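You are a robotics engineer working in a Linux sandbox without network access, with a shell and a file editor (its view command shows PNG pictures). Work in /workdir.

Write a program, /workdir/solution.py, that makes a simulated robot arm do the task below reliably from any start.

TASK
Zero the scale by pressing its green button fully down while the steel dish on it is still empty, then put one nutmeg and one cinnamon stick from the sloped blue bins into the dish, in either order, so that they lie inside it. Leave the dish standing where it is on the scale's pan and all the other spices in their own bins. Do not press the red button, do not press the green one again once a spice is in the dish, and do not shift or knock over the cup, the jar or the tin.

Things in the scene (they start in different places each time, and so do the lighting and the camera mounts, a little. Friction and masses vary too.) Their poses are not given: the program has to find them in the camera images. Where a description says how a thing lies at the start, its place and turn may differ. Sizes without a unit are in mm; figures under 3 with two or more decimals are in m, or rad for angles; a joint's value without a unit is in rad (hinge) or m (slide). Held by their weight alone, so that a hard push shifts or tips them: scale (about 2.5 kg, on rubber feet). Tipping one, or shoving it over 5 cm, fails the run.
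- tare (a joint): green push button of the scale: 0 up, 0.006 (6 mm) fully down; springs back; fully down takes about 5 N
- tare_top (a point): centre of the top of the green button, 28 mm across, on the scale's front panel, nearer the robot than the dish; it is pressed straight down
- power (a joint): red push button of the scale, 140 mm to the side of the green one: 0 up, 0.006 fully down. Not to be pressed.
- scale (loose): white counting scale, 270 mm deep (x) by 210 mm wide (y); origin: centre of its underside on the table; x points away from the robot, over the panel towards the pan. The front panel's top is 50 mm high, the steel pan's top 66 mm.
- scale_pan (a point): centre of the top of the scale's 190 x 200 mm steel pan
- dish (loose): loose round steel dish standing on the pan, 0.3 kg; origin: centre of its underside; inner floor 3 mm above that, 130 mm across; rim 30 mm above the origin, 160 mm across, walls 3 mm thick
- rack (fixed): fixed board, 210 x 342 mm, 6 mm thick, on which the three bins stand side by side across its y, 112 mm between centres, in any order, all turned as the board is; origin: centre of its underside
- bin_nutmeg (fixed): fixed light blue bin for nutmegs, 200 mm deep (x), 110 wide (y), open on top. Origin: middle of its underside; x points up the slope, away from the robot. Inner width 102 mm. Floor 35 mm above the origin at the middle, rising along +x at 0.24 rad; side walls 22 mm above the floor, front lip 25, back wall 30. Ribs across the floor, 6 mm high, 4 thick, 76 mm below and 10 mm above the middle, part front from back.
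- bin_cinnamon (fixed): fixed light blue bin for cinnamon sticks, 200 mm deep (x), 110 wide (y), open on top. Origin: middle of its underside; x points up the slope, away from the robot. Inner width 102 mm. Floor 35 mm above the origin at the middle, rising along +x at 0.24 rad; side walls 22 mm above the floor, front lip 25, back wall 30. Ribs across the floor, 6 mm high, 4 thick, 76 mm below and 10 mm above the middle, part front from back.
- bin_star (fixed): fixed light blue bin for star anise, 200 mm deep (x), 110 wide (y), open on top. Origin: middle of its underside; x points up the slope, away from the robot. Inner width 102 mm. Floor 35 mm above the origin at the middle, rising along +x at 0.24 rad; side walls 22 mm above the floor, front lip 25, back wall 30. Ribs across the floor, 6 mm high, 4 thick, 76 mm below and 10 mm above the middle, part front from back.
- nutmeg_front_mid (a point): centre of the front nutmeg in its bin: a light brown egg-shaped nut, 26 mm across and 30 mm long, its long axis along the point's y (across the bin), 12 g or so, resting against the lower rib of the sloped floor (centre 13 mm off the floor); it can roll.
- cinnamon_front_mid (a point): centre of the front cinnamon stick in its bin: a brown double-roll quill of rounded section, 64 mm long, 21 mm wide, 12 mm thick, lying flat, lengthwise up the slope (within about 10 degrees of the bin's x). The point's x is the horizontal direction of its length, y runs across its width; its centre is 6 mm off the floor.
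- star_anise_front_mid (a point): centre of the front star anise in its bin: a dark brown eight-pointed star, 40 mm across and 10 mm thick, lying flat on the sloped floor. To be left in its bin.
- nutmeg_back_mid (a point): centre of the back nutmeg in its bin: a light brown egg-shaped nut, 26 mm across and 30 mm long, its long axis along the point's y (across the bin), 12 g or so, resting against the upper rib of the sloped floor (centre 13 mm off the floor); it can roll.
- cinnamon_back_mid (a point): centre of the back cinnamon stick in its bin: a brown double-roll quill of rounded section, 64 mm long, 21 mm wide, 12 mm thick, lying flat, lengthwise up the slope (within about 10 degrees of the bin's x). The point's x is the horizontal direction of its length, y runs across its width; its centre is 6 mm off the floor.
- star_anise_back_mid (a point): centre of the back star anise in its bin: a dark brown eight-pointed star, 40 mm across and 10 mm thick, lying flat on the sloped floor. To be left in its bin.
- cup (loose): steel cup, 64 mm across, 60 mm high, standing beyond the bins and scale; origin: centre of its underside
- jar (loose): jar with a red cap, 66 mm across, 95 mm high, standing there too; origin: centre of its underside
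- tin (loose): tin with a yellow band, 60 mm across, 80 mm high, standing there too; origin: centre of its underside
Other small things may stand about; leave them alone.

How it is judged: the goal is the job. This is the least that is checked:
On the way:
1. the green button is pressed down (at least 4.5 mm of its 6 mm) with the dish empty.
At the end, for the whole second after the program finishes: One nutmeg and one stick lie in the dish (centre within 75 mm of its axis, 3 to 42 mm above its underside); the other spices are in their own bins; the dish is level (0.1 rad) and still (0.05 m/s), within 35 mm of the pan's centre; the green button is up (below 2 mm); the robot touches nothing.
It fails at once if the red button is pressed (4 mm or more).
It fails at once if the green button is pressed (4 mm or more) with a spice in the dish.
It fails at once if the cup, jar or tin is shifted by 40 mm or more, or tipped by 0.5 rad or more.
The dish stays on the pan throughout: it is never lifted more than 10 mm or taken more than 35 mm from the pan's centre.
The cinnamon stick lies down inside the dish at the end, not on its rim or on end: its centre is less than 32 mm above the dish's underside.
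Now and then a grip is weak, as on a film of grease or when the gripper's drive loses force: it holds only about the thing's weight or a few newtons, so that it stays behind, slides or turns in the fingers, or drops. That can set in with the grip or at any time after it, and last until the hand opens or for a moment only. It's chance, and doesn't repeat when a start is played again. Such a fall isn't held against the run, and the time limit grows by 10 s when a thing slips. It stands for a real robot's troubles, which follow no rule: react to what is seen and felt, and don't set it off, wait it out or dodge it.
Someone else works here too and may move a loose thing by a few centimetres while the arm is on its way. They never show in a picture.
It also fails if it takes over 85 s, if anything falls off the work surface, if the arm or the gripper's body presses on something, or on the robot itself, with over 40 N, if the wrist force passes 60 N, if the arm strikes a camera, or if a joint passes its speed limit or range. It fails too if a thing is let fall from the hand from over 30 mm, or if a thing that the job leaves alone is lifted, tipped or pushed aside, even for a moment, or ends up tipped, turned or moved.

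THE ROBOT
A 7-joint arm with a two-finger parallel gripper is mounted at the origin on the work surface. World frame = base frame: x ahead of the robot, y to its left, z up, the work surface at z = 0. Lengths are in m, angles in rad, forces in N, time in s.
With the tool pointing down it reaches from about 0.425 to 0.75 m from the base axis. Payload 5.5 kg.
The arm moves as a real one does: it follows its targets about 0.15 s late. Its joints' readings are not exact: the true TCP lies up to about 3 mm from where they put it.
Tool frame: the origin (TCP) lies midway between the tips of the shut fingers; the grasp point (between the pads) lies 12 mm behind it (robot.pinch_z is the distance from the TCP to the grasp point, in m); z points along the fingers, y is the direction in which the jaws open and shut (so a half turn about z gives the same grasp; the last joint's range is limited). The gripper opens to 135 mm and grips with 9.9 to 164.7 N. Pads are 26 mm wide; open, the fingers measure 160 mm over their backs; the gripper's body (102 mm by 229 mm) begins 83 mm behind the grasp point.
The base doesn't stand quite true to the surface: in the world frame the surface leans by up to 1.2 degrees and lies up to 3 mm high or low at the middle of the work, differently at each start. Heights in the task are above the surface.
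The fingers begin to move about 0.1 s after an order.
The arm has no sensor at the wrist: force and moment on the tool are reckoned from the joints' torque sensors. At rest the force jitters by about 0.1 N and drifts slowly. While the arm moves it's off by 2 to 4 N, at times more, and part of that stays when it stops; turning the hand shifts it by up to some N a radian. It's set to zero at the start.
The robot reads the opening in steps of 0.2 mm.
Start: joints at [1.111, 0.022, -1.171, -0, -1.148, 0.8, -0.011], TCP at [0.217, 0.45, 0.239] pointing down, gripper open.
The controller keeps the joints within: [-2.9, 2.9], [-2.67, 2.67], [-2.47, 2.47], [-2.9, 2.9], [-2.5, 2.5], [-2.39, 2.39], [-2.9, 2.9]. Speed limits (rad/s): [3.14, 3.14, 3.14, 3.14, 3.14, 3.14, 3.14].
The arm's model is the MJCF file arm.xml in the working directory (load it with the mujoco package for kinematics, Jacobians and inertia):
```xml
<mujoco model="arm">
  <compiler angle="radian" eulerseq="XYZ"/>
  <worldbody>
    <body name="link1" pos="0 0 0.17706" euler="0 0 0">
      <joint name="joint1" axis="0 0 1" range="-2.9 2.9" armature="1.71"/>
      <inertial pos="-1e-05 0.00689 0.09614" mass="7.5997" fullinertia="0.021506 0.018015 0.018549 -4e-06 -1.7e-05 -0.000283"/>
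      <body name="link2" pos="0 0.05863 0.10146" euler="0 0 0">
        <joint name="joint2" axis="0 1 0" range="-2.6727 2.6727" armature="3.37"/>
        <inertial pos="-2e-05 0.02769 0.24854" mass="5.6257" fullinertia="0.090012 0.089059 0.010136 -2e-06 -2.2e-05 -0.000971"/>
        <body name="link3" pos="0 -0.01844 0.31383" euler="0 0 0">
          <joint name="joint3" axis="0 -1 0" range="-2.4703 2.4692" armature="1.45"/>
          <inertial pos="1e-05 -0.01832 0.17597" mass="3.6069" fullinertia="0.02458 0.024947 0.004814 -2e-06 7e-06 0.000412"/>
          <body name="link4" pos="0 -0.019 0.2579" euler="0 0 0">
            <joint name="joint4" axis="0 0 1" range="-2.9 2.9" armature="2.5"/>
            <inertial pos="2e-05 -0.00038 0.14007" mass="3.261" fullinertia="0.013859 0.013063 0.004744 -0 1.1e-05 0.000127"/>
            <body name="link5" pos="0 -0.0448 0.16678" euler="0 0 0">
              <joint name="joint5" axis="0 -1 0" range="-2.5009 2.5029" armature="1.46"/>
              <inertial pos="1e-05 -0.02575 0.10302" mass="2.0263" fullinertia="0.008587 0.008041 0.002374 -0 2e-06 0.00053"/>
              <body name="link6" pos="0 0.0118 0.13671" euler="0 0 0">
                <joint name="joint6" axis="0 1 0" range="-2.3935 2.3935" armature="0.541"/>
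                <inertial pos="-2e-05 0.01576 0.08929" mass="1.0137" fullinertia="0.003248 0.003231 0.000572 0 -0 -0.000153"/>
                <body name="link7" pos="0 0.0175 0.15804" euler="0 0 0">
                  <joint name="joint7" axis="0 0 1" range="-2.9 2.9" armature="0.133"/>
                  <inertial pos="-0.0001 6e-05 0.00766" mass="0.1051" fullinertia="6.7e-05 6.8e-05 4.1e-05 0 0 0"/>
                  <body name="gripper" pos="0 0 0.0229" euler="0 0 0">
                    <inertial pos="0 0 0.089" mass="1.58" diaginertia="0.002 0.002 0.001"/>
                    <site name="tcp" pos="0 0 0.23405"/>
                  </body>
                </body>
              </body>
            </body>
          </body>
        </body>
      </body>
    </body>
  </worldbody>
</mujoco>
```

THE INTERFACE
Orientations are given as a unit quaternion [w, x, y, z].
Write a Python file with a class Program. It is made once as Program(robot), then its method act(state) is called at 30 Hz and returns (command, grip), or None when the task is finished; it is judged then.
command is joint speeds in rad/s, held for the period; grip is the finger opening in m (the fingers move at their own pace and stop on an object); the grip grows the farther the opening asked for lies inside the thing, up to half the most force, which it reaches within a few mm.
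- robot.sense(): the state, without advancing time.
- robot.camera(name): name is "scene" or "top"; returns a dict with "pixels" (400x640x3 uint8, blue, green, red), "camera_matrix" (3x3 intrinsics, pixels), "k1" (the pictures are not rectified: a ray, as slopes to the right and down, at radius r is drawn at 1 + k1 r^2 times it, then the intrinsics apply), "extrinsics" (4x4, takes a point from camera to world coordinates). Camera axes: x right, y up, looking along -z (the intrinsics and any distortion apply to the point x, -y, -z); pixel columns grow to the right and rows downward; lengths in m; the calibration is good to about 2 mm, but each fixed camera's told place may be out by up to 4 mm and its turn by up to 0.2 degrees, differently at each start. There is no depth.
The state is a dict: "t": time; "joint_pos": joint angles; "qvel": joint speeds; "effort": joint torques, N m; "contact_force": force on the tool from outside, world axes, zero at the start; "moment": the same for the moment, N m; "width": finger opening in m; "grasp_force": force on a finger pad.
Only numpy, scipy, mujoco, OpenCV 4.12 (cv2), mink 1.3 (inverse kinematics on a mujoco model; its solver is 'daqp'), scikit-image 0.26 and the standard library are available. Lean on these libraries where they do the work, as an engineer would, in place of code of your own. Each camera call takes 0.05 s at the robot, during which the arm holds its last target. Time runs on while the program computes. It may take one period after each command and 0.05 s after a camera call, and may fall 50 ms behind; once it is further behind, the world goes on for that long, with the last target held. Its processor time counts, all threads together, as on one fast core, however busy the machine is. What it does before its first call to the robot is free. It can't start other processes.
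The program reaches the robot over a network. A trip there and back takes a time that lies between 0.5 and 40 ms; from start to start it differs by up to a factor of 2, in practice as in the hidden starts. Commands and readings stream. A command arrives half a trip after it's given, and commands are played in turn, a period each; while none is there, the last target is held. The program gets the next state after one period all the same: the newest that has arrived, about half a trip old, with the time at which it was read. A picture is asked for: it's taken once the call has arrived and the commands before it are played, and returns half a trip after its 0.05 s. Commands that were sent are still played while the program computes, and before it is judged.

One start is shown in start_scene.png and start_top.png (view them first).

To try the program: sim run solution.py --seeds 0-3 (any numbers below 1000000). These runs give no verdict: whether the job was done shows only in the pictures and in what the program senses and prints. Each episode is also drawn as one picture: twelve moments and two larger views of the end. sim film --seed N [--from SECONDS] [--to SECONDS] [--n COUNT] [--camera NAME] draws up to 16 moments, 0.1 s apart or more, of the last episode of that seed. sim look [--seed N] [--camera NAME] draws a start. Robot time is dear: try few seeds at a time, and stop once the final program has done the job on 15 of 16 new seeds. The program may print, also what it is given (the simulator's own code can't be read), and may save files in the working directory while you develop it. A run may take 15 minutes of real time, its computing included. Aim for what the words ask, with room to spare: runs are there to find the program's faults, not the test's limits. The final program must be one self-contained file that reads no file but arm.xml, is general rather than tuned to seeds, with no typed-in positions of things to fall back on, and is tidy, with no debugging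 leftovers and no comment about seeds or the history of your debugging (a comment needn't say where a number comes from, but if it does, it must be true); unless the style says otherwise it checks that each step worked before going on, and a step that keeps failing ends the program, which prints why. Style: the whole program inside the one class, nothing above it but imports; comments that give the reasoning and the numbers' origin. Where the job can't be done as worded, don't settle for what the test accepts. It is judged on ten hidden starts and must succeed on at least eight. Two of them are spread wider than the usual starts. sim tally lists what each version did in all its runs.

View /workdir/start_scene.png

View /workdir/start_top.png

```bash
cd /workdir; ls -la; sim --help; sim run --help; sim look --help; sim film --help; nproc; python -V
```

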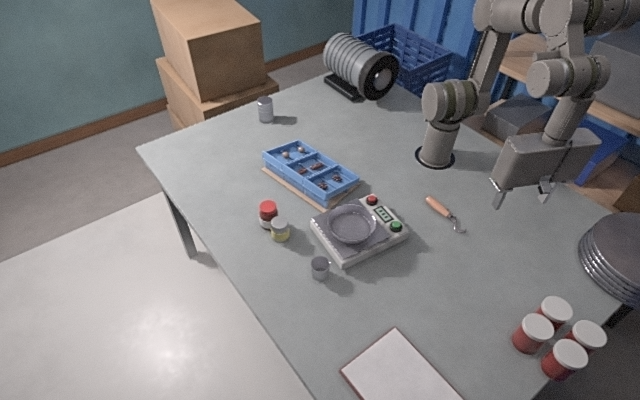

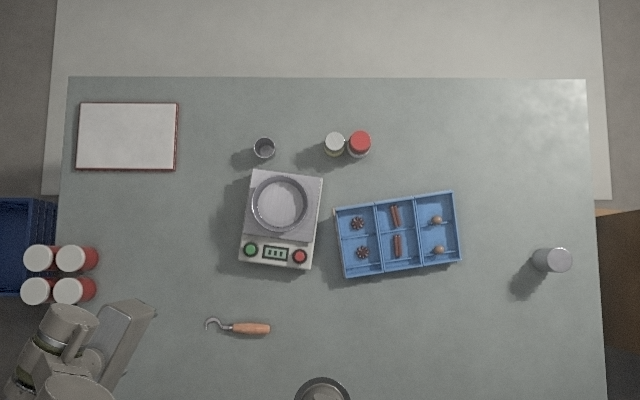

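```text
total 684
drwxr-xr-x  3 agent agent   4096 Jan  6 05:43 .
drwxr-xr-x 23 root  root    4096 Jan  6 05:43 ..
-rw-r--r--  1 agent agent   2418 Jan  1  1970 arm.xml
drwxr-xr-x  2 agent agent   4096 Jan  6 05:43 pics
-rw-r--r--  1 agent agent 368473 Jan  1  1970 start_scene.png
-rw-r--r--  1 agent agent 313512 Jan  1  1970 start_top.png
usage: sim [-h] {run,look,film,tally} ...

positional arguments:
  {run,look,film,tally}

options:
  -h, --help            show this help message and exit
usage: sim run [-h] [--seeds SEEDS] [--film] program

positional arguments:
  program

options:
  -h, --help     show this help message and exit
  --seeds SEEDS
  --film
usage: sim look [-h] [--seed SEED] [--camera CAMERA]

options:
  -h, --help       show this help message and exit
  --seed SEED
  --camera CAMERA
usage: sim film [-h] [--seed SEED] [--from START] [--to STOP] [--n N]
                [--camera CAMERA]

options:
  -h, --help       show this help message and exit
  --seed SEED
  --from START
  --to STOP
  --n N
  --camera CAMERA
4
Python 3.13.15
```

```bash
cd /workdir; ls pics; time sim look --seed 1 --camera top; sim look --seed 2;  ls -la pics; sim tally
```

```bash
cd /workdir; mkdir -p data; cat > probe.py <<'E'
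import numpy as np, pickle, time, os
class Program:
    def __init__(s, robot):
        s.r=robot
        print([a for a in dir(robot) if not a.startswith('_')], robot.pinch_z)
    def act(s, st):
        d={'st':st}
        for n in ('top','scene'):
            d[n]=[s.r.camera(n) for _ in range(4)]
        k=len(os.listdir('data'))
        pickle.dump(d,open('data/p%d_%d.pkl'%(k,os.getpid()),'wb'))
        print(k,os.getpid(),st)
        for n in ('top','scene'):
            c=d[n][0]; print(c['camera_matrix'],c['k1'],c['extrinsics'])
        return None
E
time sim run probe.py --seeds 0-0; ls data pics
```

```text
picture: /workdir/pics/look_1.png
picture: /workdir/pics/look_2.png
total 692
drwxr-xr-x 2 agent agent   4096 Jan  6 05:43 .
drwxr-xr-x 3 agent agent   4096 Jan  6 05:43 ..
-rw-r--r-- 1 agent agent 317732 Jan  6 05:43 look_1.png
-rw-r--r-- 1 agent agent 378598 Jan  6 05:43 look_2.png
no runs yet

real	0m2.841s
user	0m0.025s
sys	0m0.004s
```

```text
seed 0: ran (1.97 s)
  peaks (forces smoothed over 0.04 s; joint_speed as a share of its limit): {'wrist_N': 0.03, 'joint_speed': 0.0}
  printed:
    ['MotionError', 'camera', 'pinch_z', 'sense'] 0.0115
    0 1019 {'t': 0.0, 'joint_pos': array([ 1.11059979e+00,  2.29782093e-02, -1.17156956e+00,  7.70792364e-05,
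           -1.14814341e+00,  8.00190293e-01, -1.13953524e-02]), 'qvel': array([-1.42706842e-03, -6.34359086e-04, -1.55653499e-03,  4.78093819e-05,
            9.94995973e-04,  2.27360360e-03,  2.54917638e-04]), 'effort': array([-2.19768177e-01, -5.29953859e+01,  3.96990863e+01, -2.27845873e+00,
            5.61177897e+00,  4.74316143e-02,  4.47771713e-02]), 'contact_force': array([0., 0., 0.]), 'moment': array([-0.00371625, -0.00240381, -0.00558983]), 'grasp_force': 0.0, 'width': 0.135096}
    [[478.56442845   0.         315.39749052]
     [  0.         478.56442845 198.18763374]
     [  0.           0.           1.        ]] 0.007259919434469709 [[-0.00589347  0.98714017 -0.15974841  0.39364961]
     [-0.99993584 -0.00736286 -0.0086078  -0.01584543]
     [-0.00967331  0.15968744  0.98712023  1.39480042]
     [ 0.          0.          0.          1.        ]]
    [[413.09079194   0.         314.94674679]
     [  0.         413.09079194 206.6062618 ]
     [  0.           0.           1.        ]] 0.03661575374510363 [[-0.7985712  -0.45070391  0.39893612  1.17125323]
     [ 0.60174342 -0.61294995  0.51205196  0.75543089]
     [ 0.01374406  0.64896713  0.76069229  1.1687767 ]
     [ 0.          0.          0.          1.        ]]
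1 run
data:
p0_1019.pkl

pics:
look_1.png
look_2.png

real	0m6.249s
user	0m0.021s
sys	0m0.008s
```

```bash
cd /workdir; sed -i '/print(\[a/d; /c=d\[n\]/d; s/print(k,os.getpid(),st)/print(k,os.getpid())/' probe.py; python - <<'E'
s=open('probe.py').read()
s=s.replace("        for n in ('top','scene'):\n        return","        return")
open('probe.py','w').write(s)
E
time sim run probe.py --seeds 1-11 | grep -v peaks; ls data pics
```

```text
seed 1: ran (1.9 s)
  printed:
    2 1383
seed 2: ran (1.89 s)
  printed:
    1 1385
seed 3: ran (1.92 s)
  printed:
    3 1389
seed 4: ran (1.99 s)
  printed:
    4 1388
seed 5: ran (1.88 s)
  printed:
    5 2744
seed 6: ran (1.92 s)
  printed:
    6 2747
seed 7: ran (2.02 s)
  printed:
    7 2750
seed 8: ran (2.02 s)
  printed:
    8 2752
seed 9: ran (1.91 s)
  printed:
    9 4195
seed 10: ran (2.02 s)
  printed:
    10 4225
seed 11: ran (1.88 s)
  printed:
    11 4228
11 run
data:
p0_1019.pkl
p10_4225.pkl
p11_4228.pkl
p1_1385.pkl
p2_1383.pkl
p3_1389.pkl
p4_1388.pkl
p5_2744.pkl
p6_2747.pkl
p7_2750.pkl
p8_2752.pkl
p9_4195.pkl

pics:
look_1.png
look_2.png

real	0m20.305s
user	0m0.024s
sys	0m0.008s
```

```bash
cd /workdir; cd data; mv p0_* s0.pkl; mv p2_* s1.pkl; mv p1_* s2.pkl; for i in 3 4 5 6 7 8 9 10 11; do mv p${i}_* s$i.pkl; done; cd ..
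cat > v.py <<'E'
import pickle,cv2,numpy as np
for cam in ('top','scene'):
    ims=[pickle.load(open(f'data/s{i}.pkl','rb'))[cam][0]['pixels'] for i in range(12)]
    cv2.imwrite(f'pics/all_{cam}.png',np.vstack([np.hstack(ims[i*3:i*3+3]) for i in range(4)]))
for i in range(12):
    d=pickle.load(open(f'data/s{i}.pkl','rb'))
    for c in ('top','scene'):
        a=d[c]; print(i,c,a[0]['extrinsics'][:3,3].round(3),a[0]['camera_matrix'][0,0].round(1),round(a[0]['k1'],3),np.std(a[0]['pixels'].astype(float)-a[1]['pixels'])/1.414, end=' | ')
    print()
E
python v.py
```

View /workdir/pics/all_top.png

View /workdir/pics/all_scene.png

```text
0 top [ 0.394 -0.016  1.395] 478.6 0.007 1.8430233849325919 | 0 scene [1.171 0.755 1.169] 413.1 0.037 2.6755337451912955 | 
1 top [0.402 0.011 1.418] 478.6 0.007 1.8189031717509754 | 1 scene [1.191 0.748 1.111] 413.1 0.037 2.419420988674568 | 
2 top [0.383 0.008 1.417] 478.6 0.007 2.123050915849577 | 2 scene [1.187 0.757 1.158] 413.1 0.037 2.5825618654738935 | 
3 top [0.373 0.002 1.413] 478.6 0.007 1.9685161780158418 | 3 scene [1.166 0.75  1.16 ] 413.1 0.037 2.702303604248222 | 
4 top [0.395 0.002 1.425] 478.6 0.007 1.9794092192341635 | 4 scene [1.201 0.787 1.138] 413.1 0.037 2.686479458902641 | 
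5 top [ 0.388 -0.002  1.405] 478.6 0.007 2.156229301391124 | 5 scene [1.177 0.735 1.156] 413.1 0.037 2.7802309069621085 | 
6 top [ 0.435 -0.009  1.412] 478.6 0.007 2.080345726294445 | 6 scene [1.188 0.757 1.147] 413.1 0.037 2.635596174508462 | 
7 top [ 0.362 -0.022  1.397] 478.6 0.007 1.9174138178633795 | 7 scene [1.155 0.731 1.139] 413.1 0.037 2.6040117922952293 | 
8 top [0.419 0.022 1.41 ] 478.6 0.007 2.8420910692797725 | 8 scene [1.211 0.768 1.114] 413.1 0.037 2.450910180151588 | 
9 top [0.405 0.018 1.421] 478.6 0.007 1.9540672669692964 | 9 scene [1.195 0.782 1.117] 413.1 0.037 2.3765884798354233 | 
10 top [ 0.433 -0.009  1.429] 478.6 0.007 2.142831900364215 | 10 scene [1.19  0.763 1.142] 413.1 0.037 2.5846201997927105 | 
11 top [0.374 0.011 1.42 ] 478.6 0.007 2.7731075140671795 | 11 scene [1.157 0.792 1.141] 413.1 0.037 2.5485164138688887 |
```

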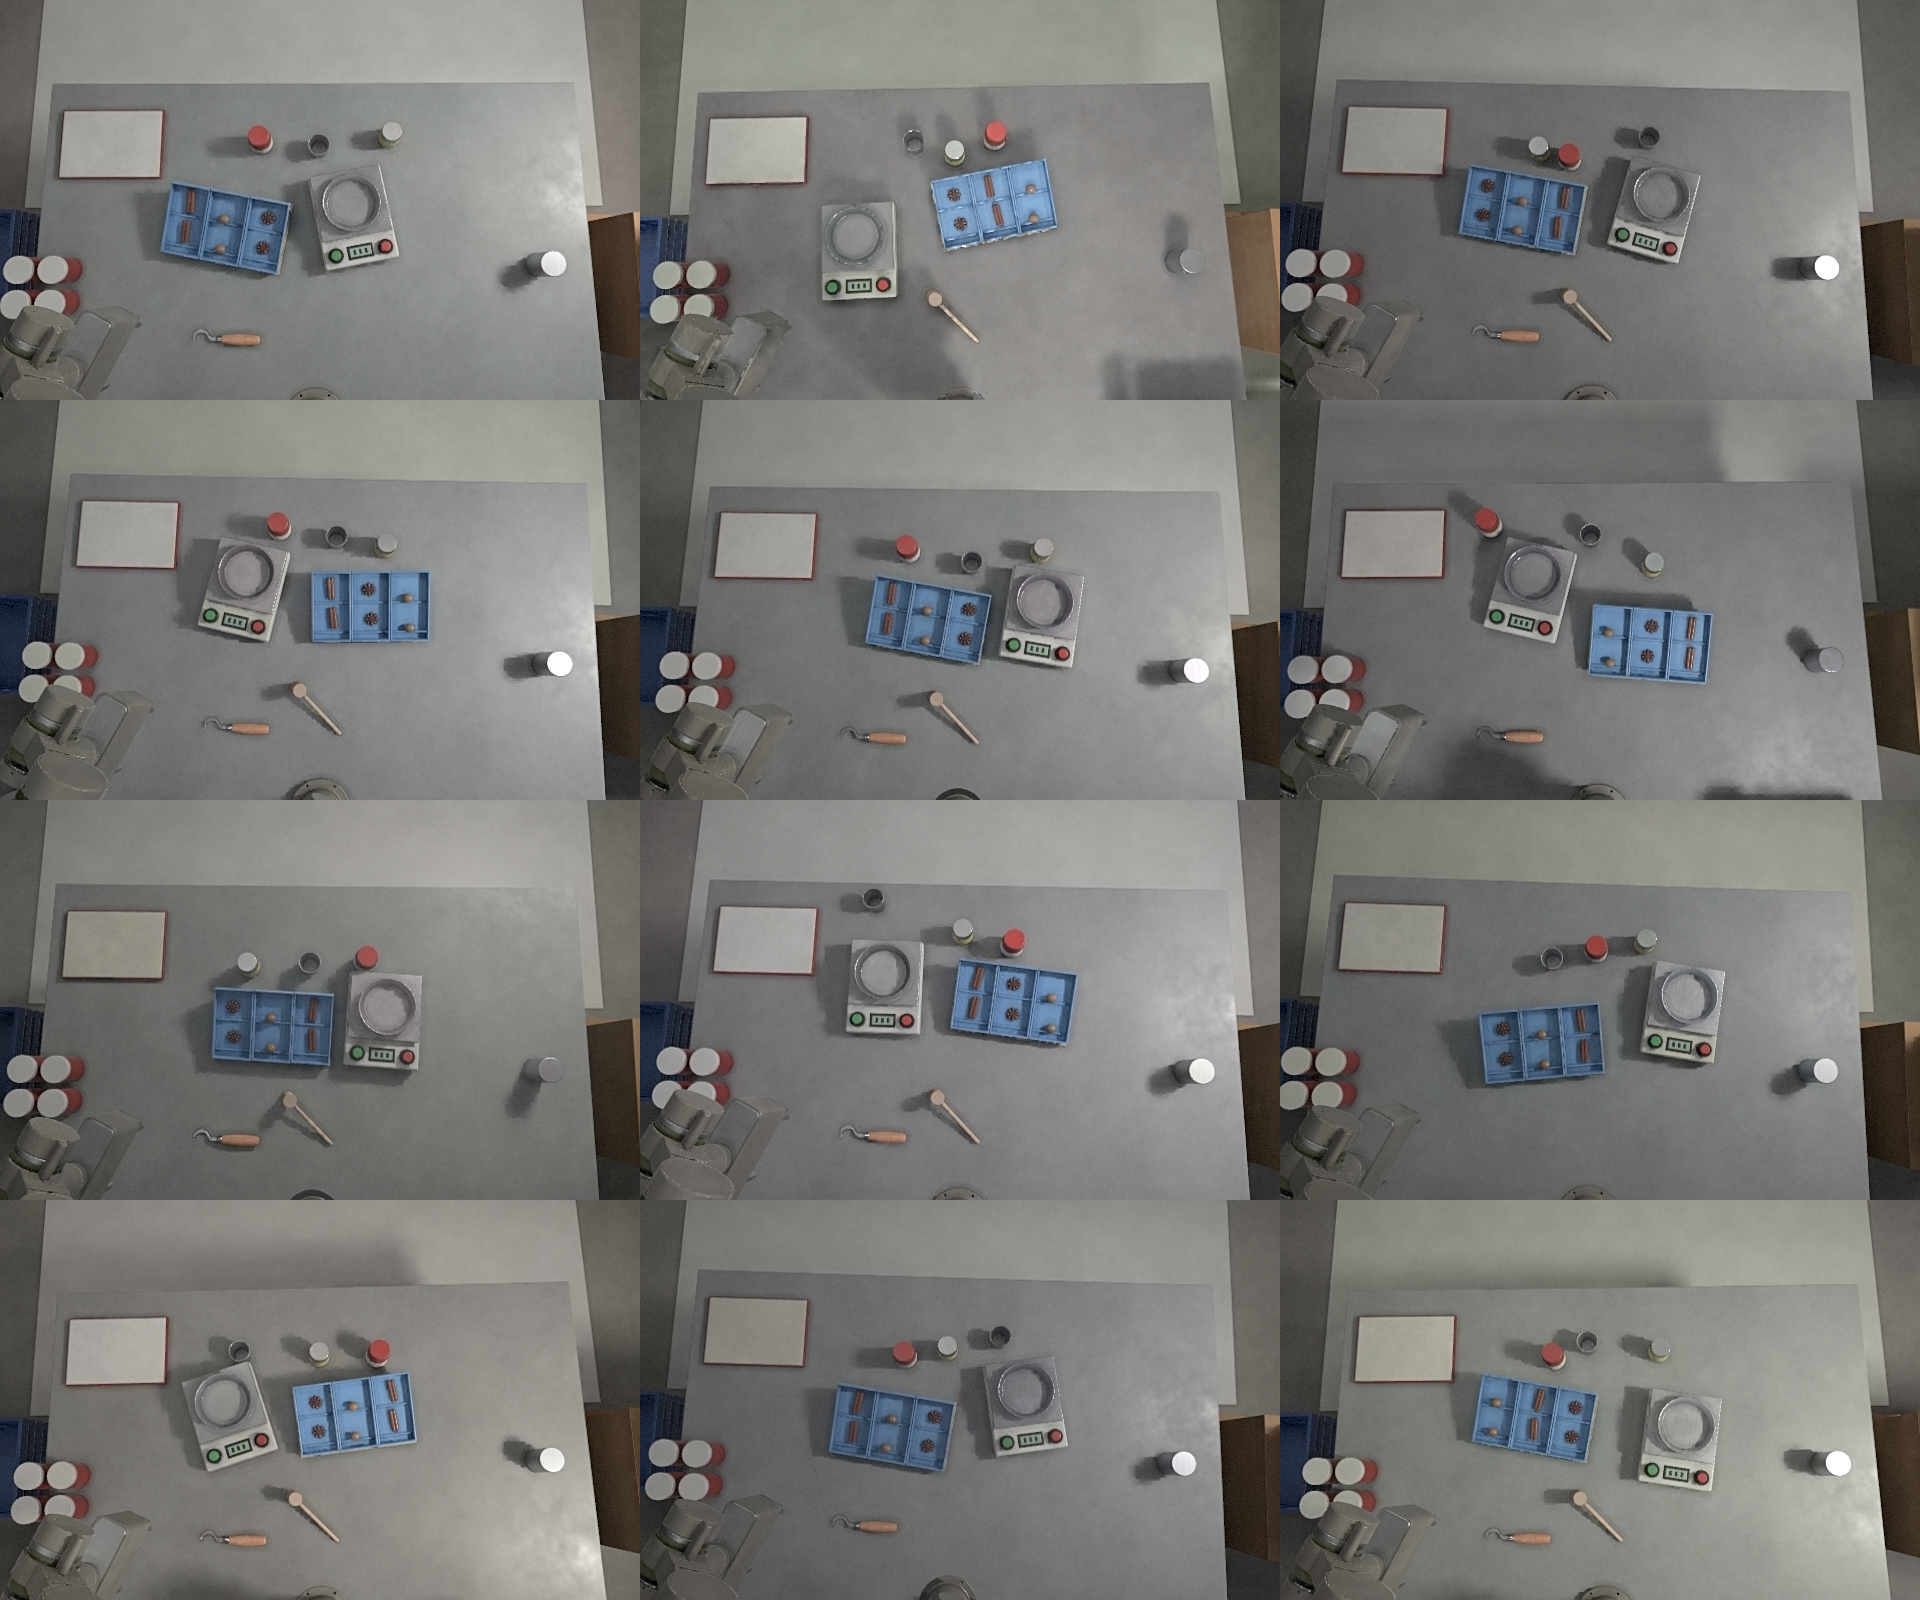

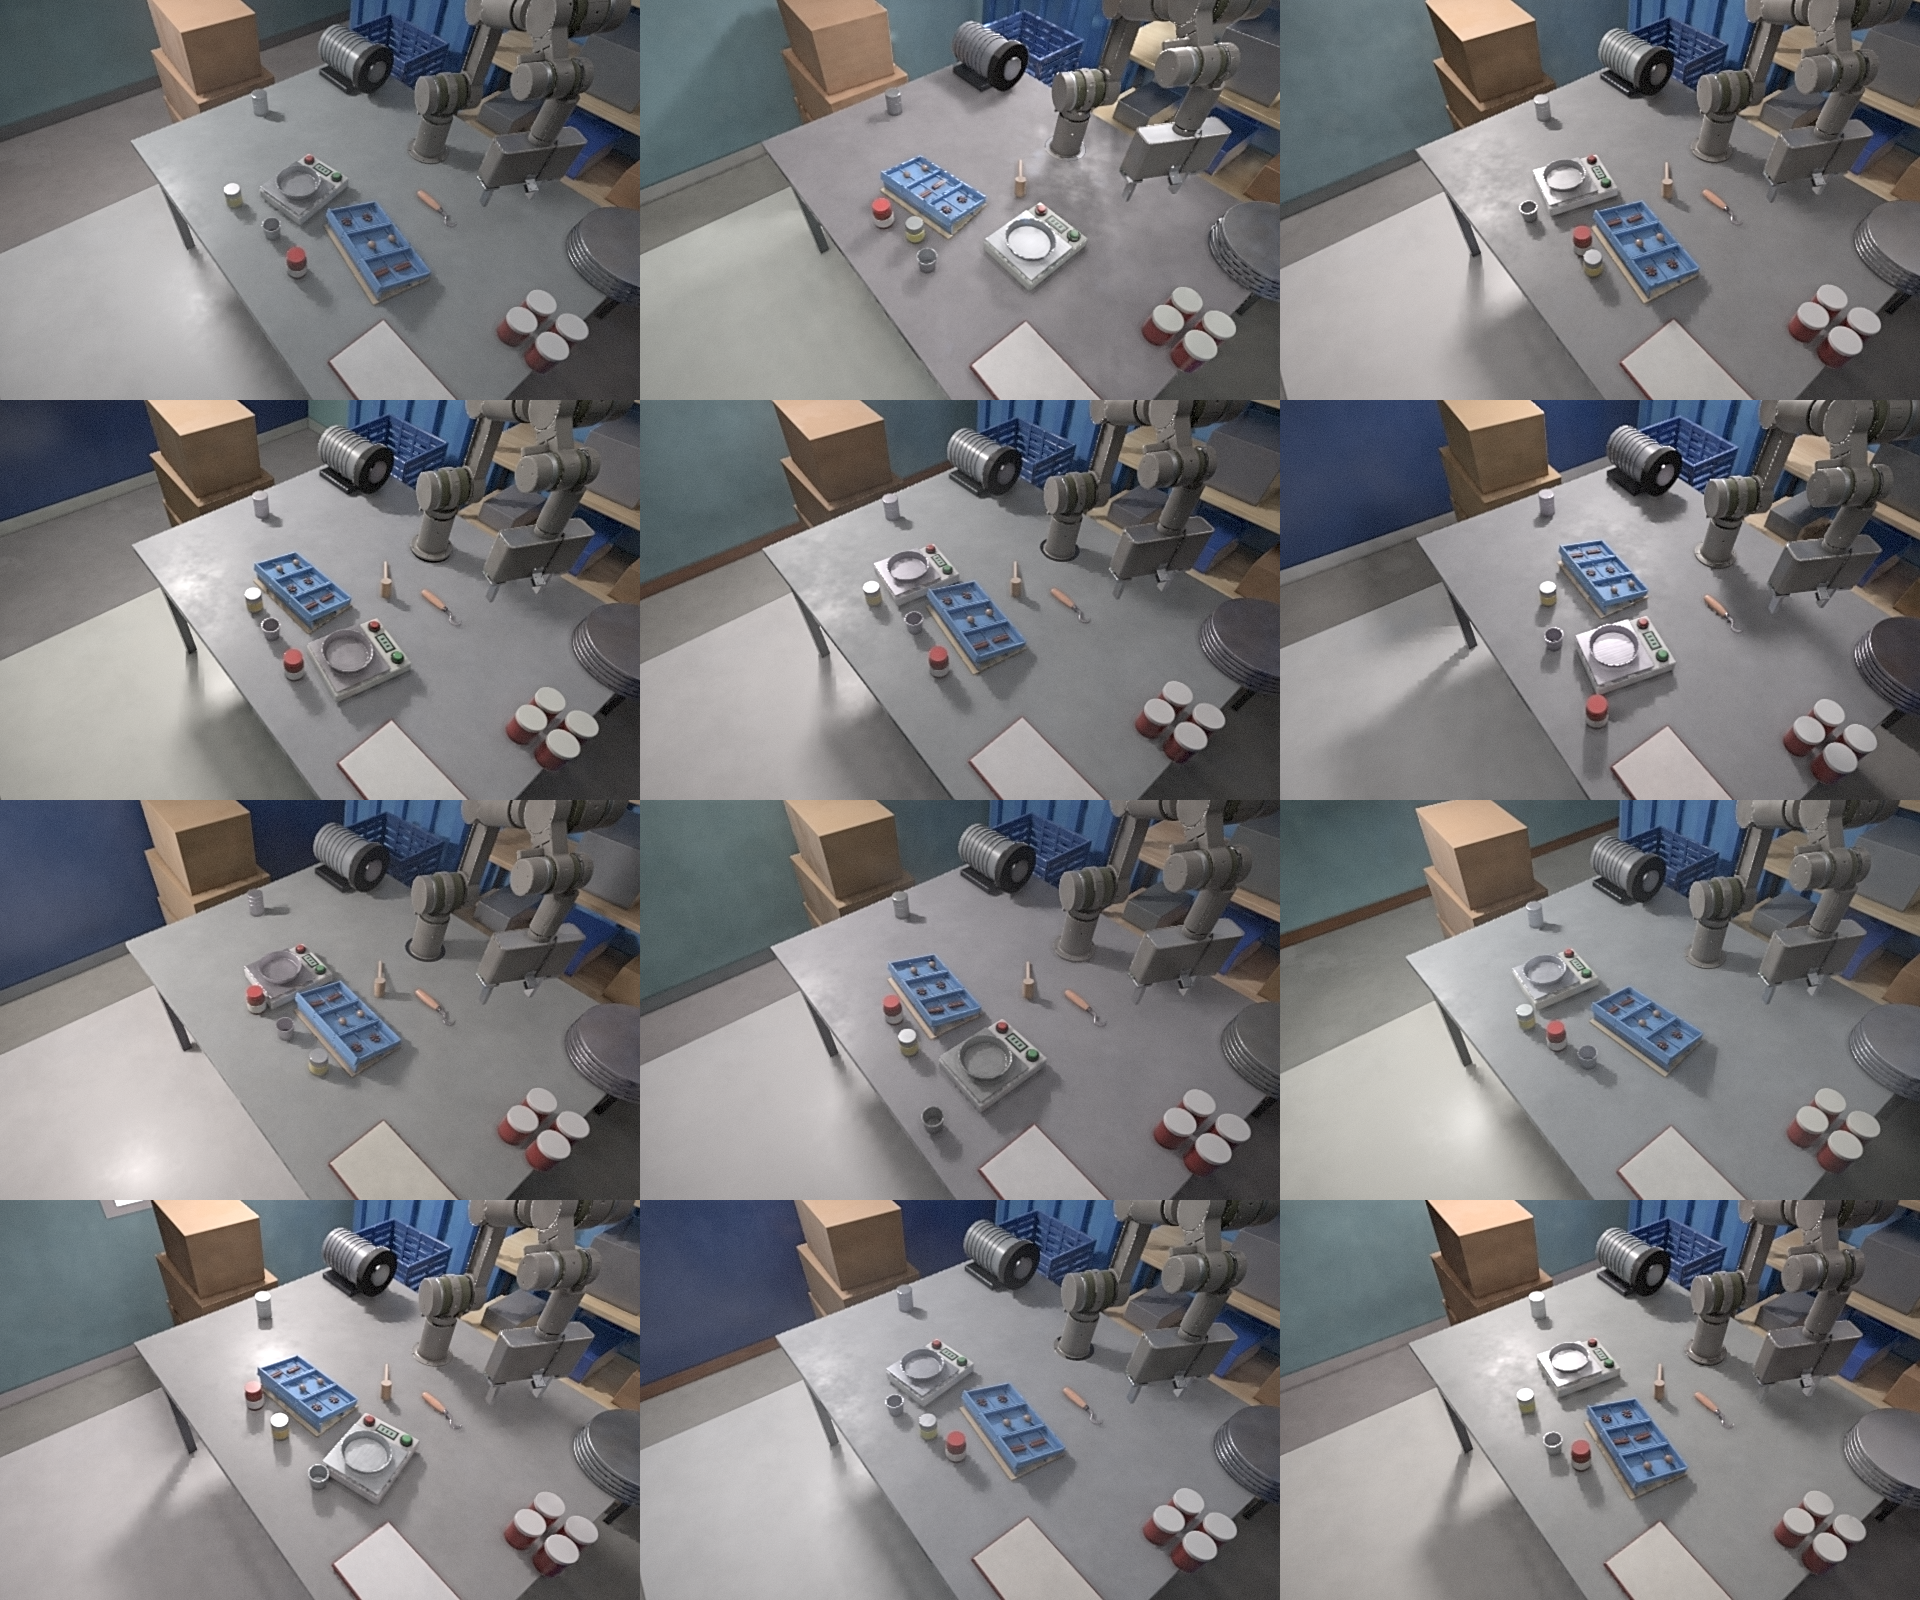

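```bash
cd /workdir; cat > vis.py <<'E'
import pickle,cv2,numpy as np
def load(i,c):
    a=pickle.load(open(f'data/s{i}.pkl','rb'))[c]
    d=dict(a[0]); d['pixels']=np.mean([x['pixels'] for x in a],0).round().astype(np.uint8); return d
def proj(c,P):
    T=c['extrinsics']; p=(P-T[:3,3])@T[:3,:3]
    s=np.stack([p[...,0],-p[...,1]],-1)/-p[...,2:]
    s=s*(1+c['k1']*(s**2).sum(-1,keepdims=True)); K=c['camera_matrix']
    return s*K[0,0]+K[:2,2]
def ortho(c,z,x0=.3,x1=.9,y0=-.45,y1=.45,r=.0007):
    X,Y=np.meshgrid(np.arange(x1,x0,-r),np.arange(y1,y0,-r),indexing='ij')
    uv=proj(c,np.stack([X,Y,X*0+z],-1)).astype(np.float32)
    return cv2.remap(c['pixels'],uv[...,0],uv[...,1],cv2.INTER_CUBIC)
if __name__=='__main__':
    cv2.imwrite('pics/o.png',np.vstack([np.hstack([ortho(load(i,c),.055,r=.0009) for c in('top','scene')]) for i in (0,1,8)]))
    a=load(1,'scene')['pixels'][90:230,440:640]
    cv2.imwrite('pics/g.png',cv2.resize(a,None,fx=6,fy=6,interpolation=cv2.INTER_CUBIC))
E
python vis.py
```

View /workdir/pics/o.png

View /workdir/pics/g.png

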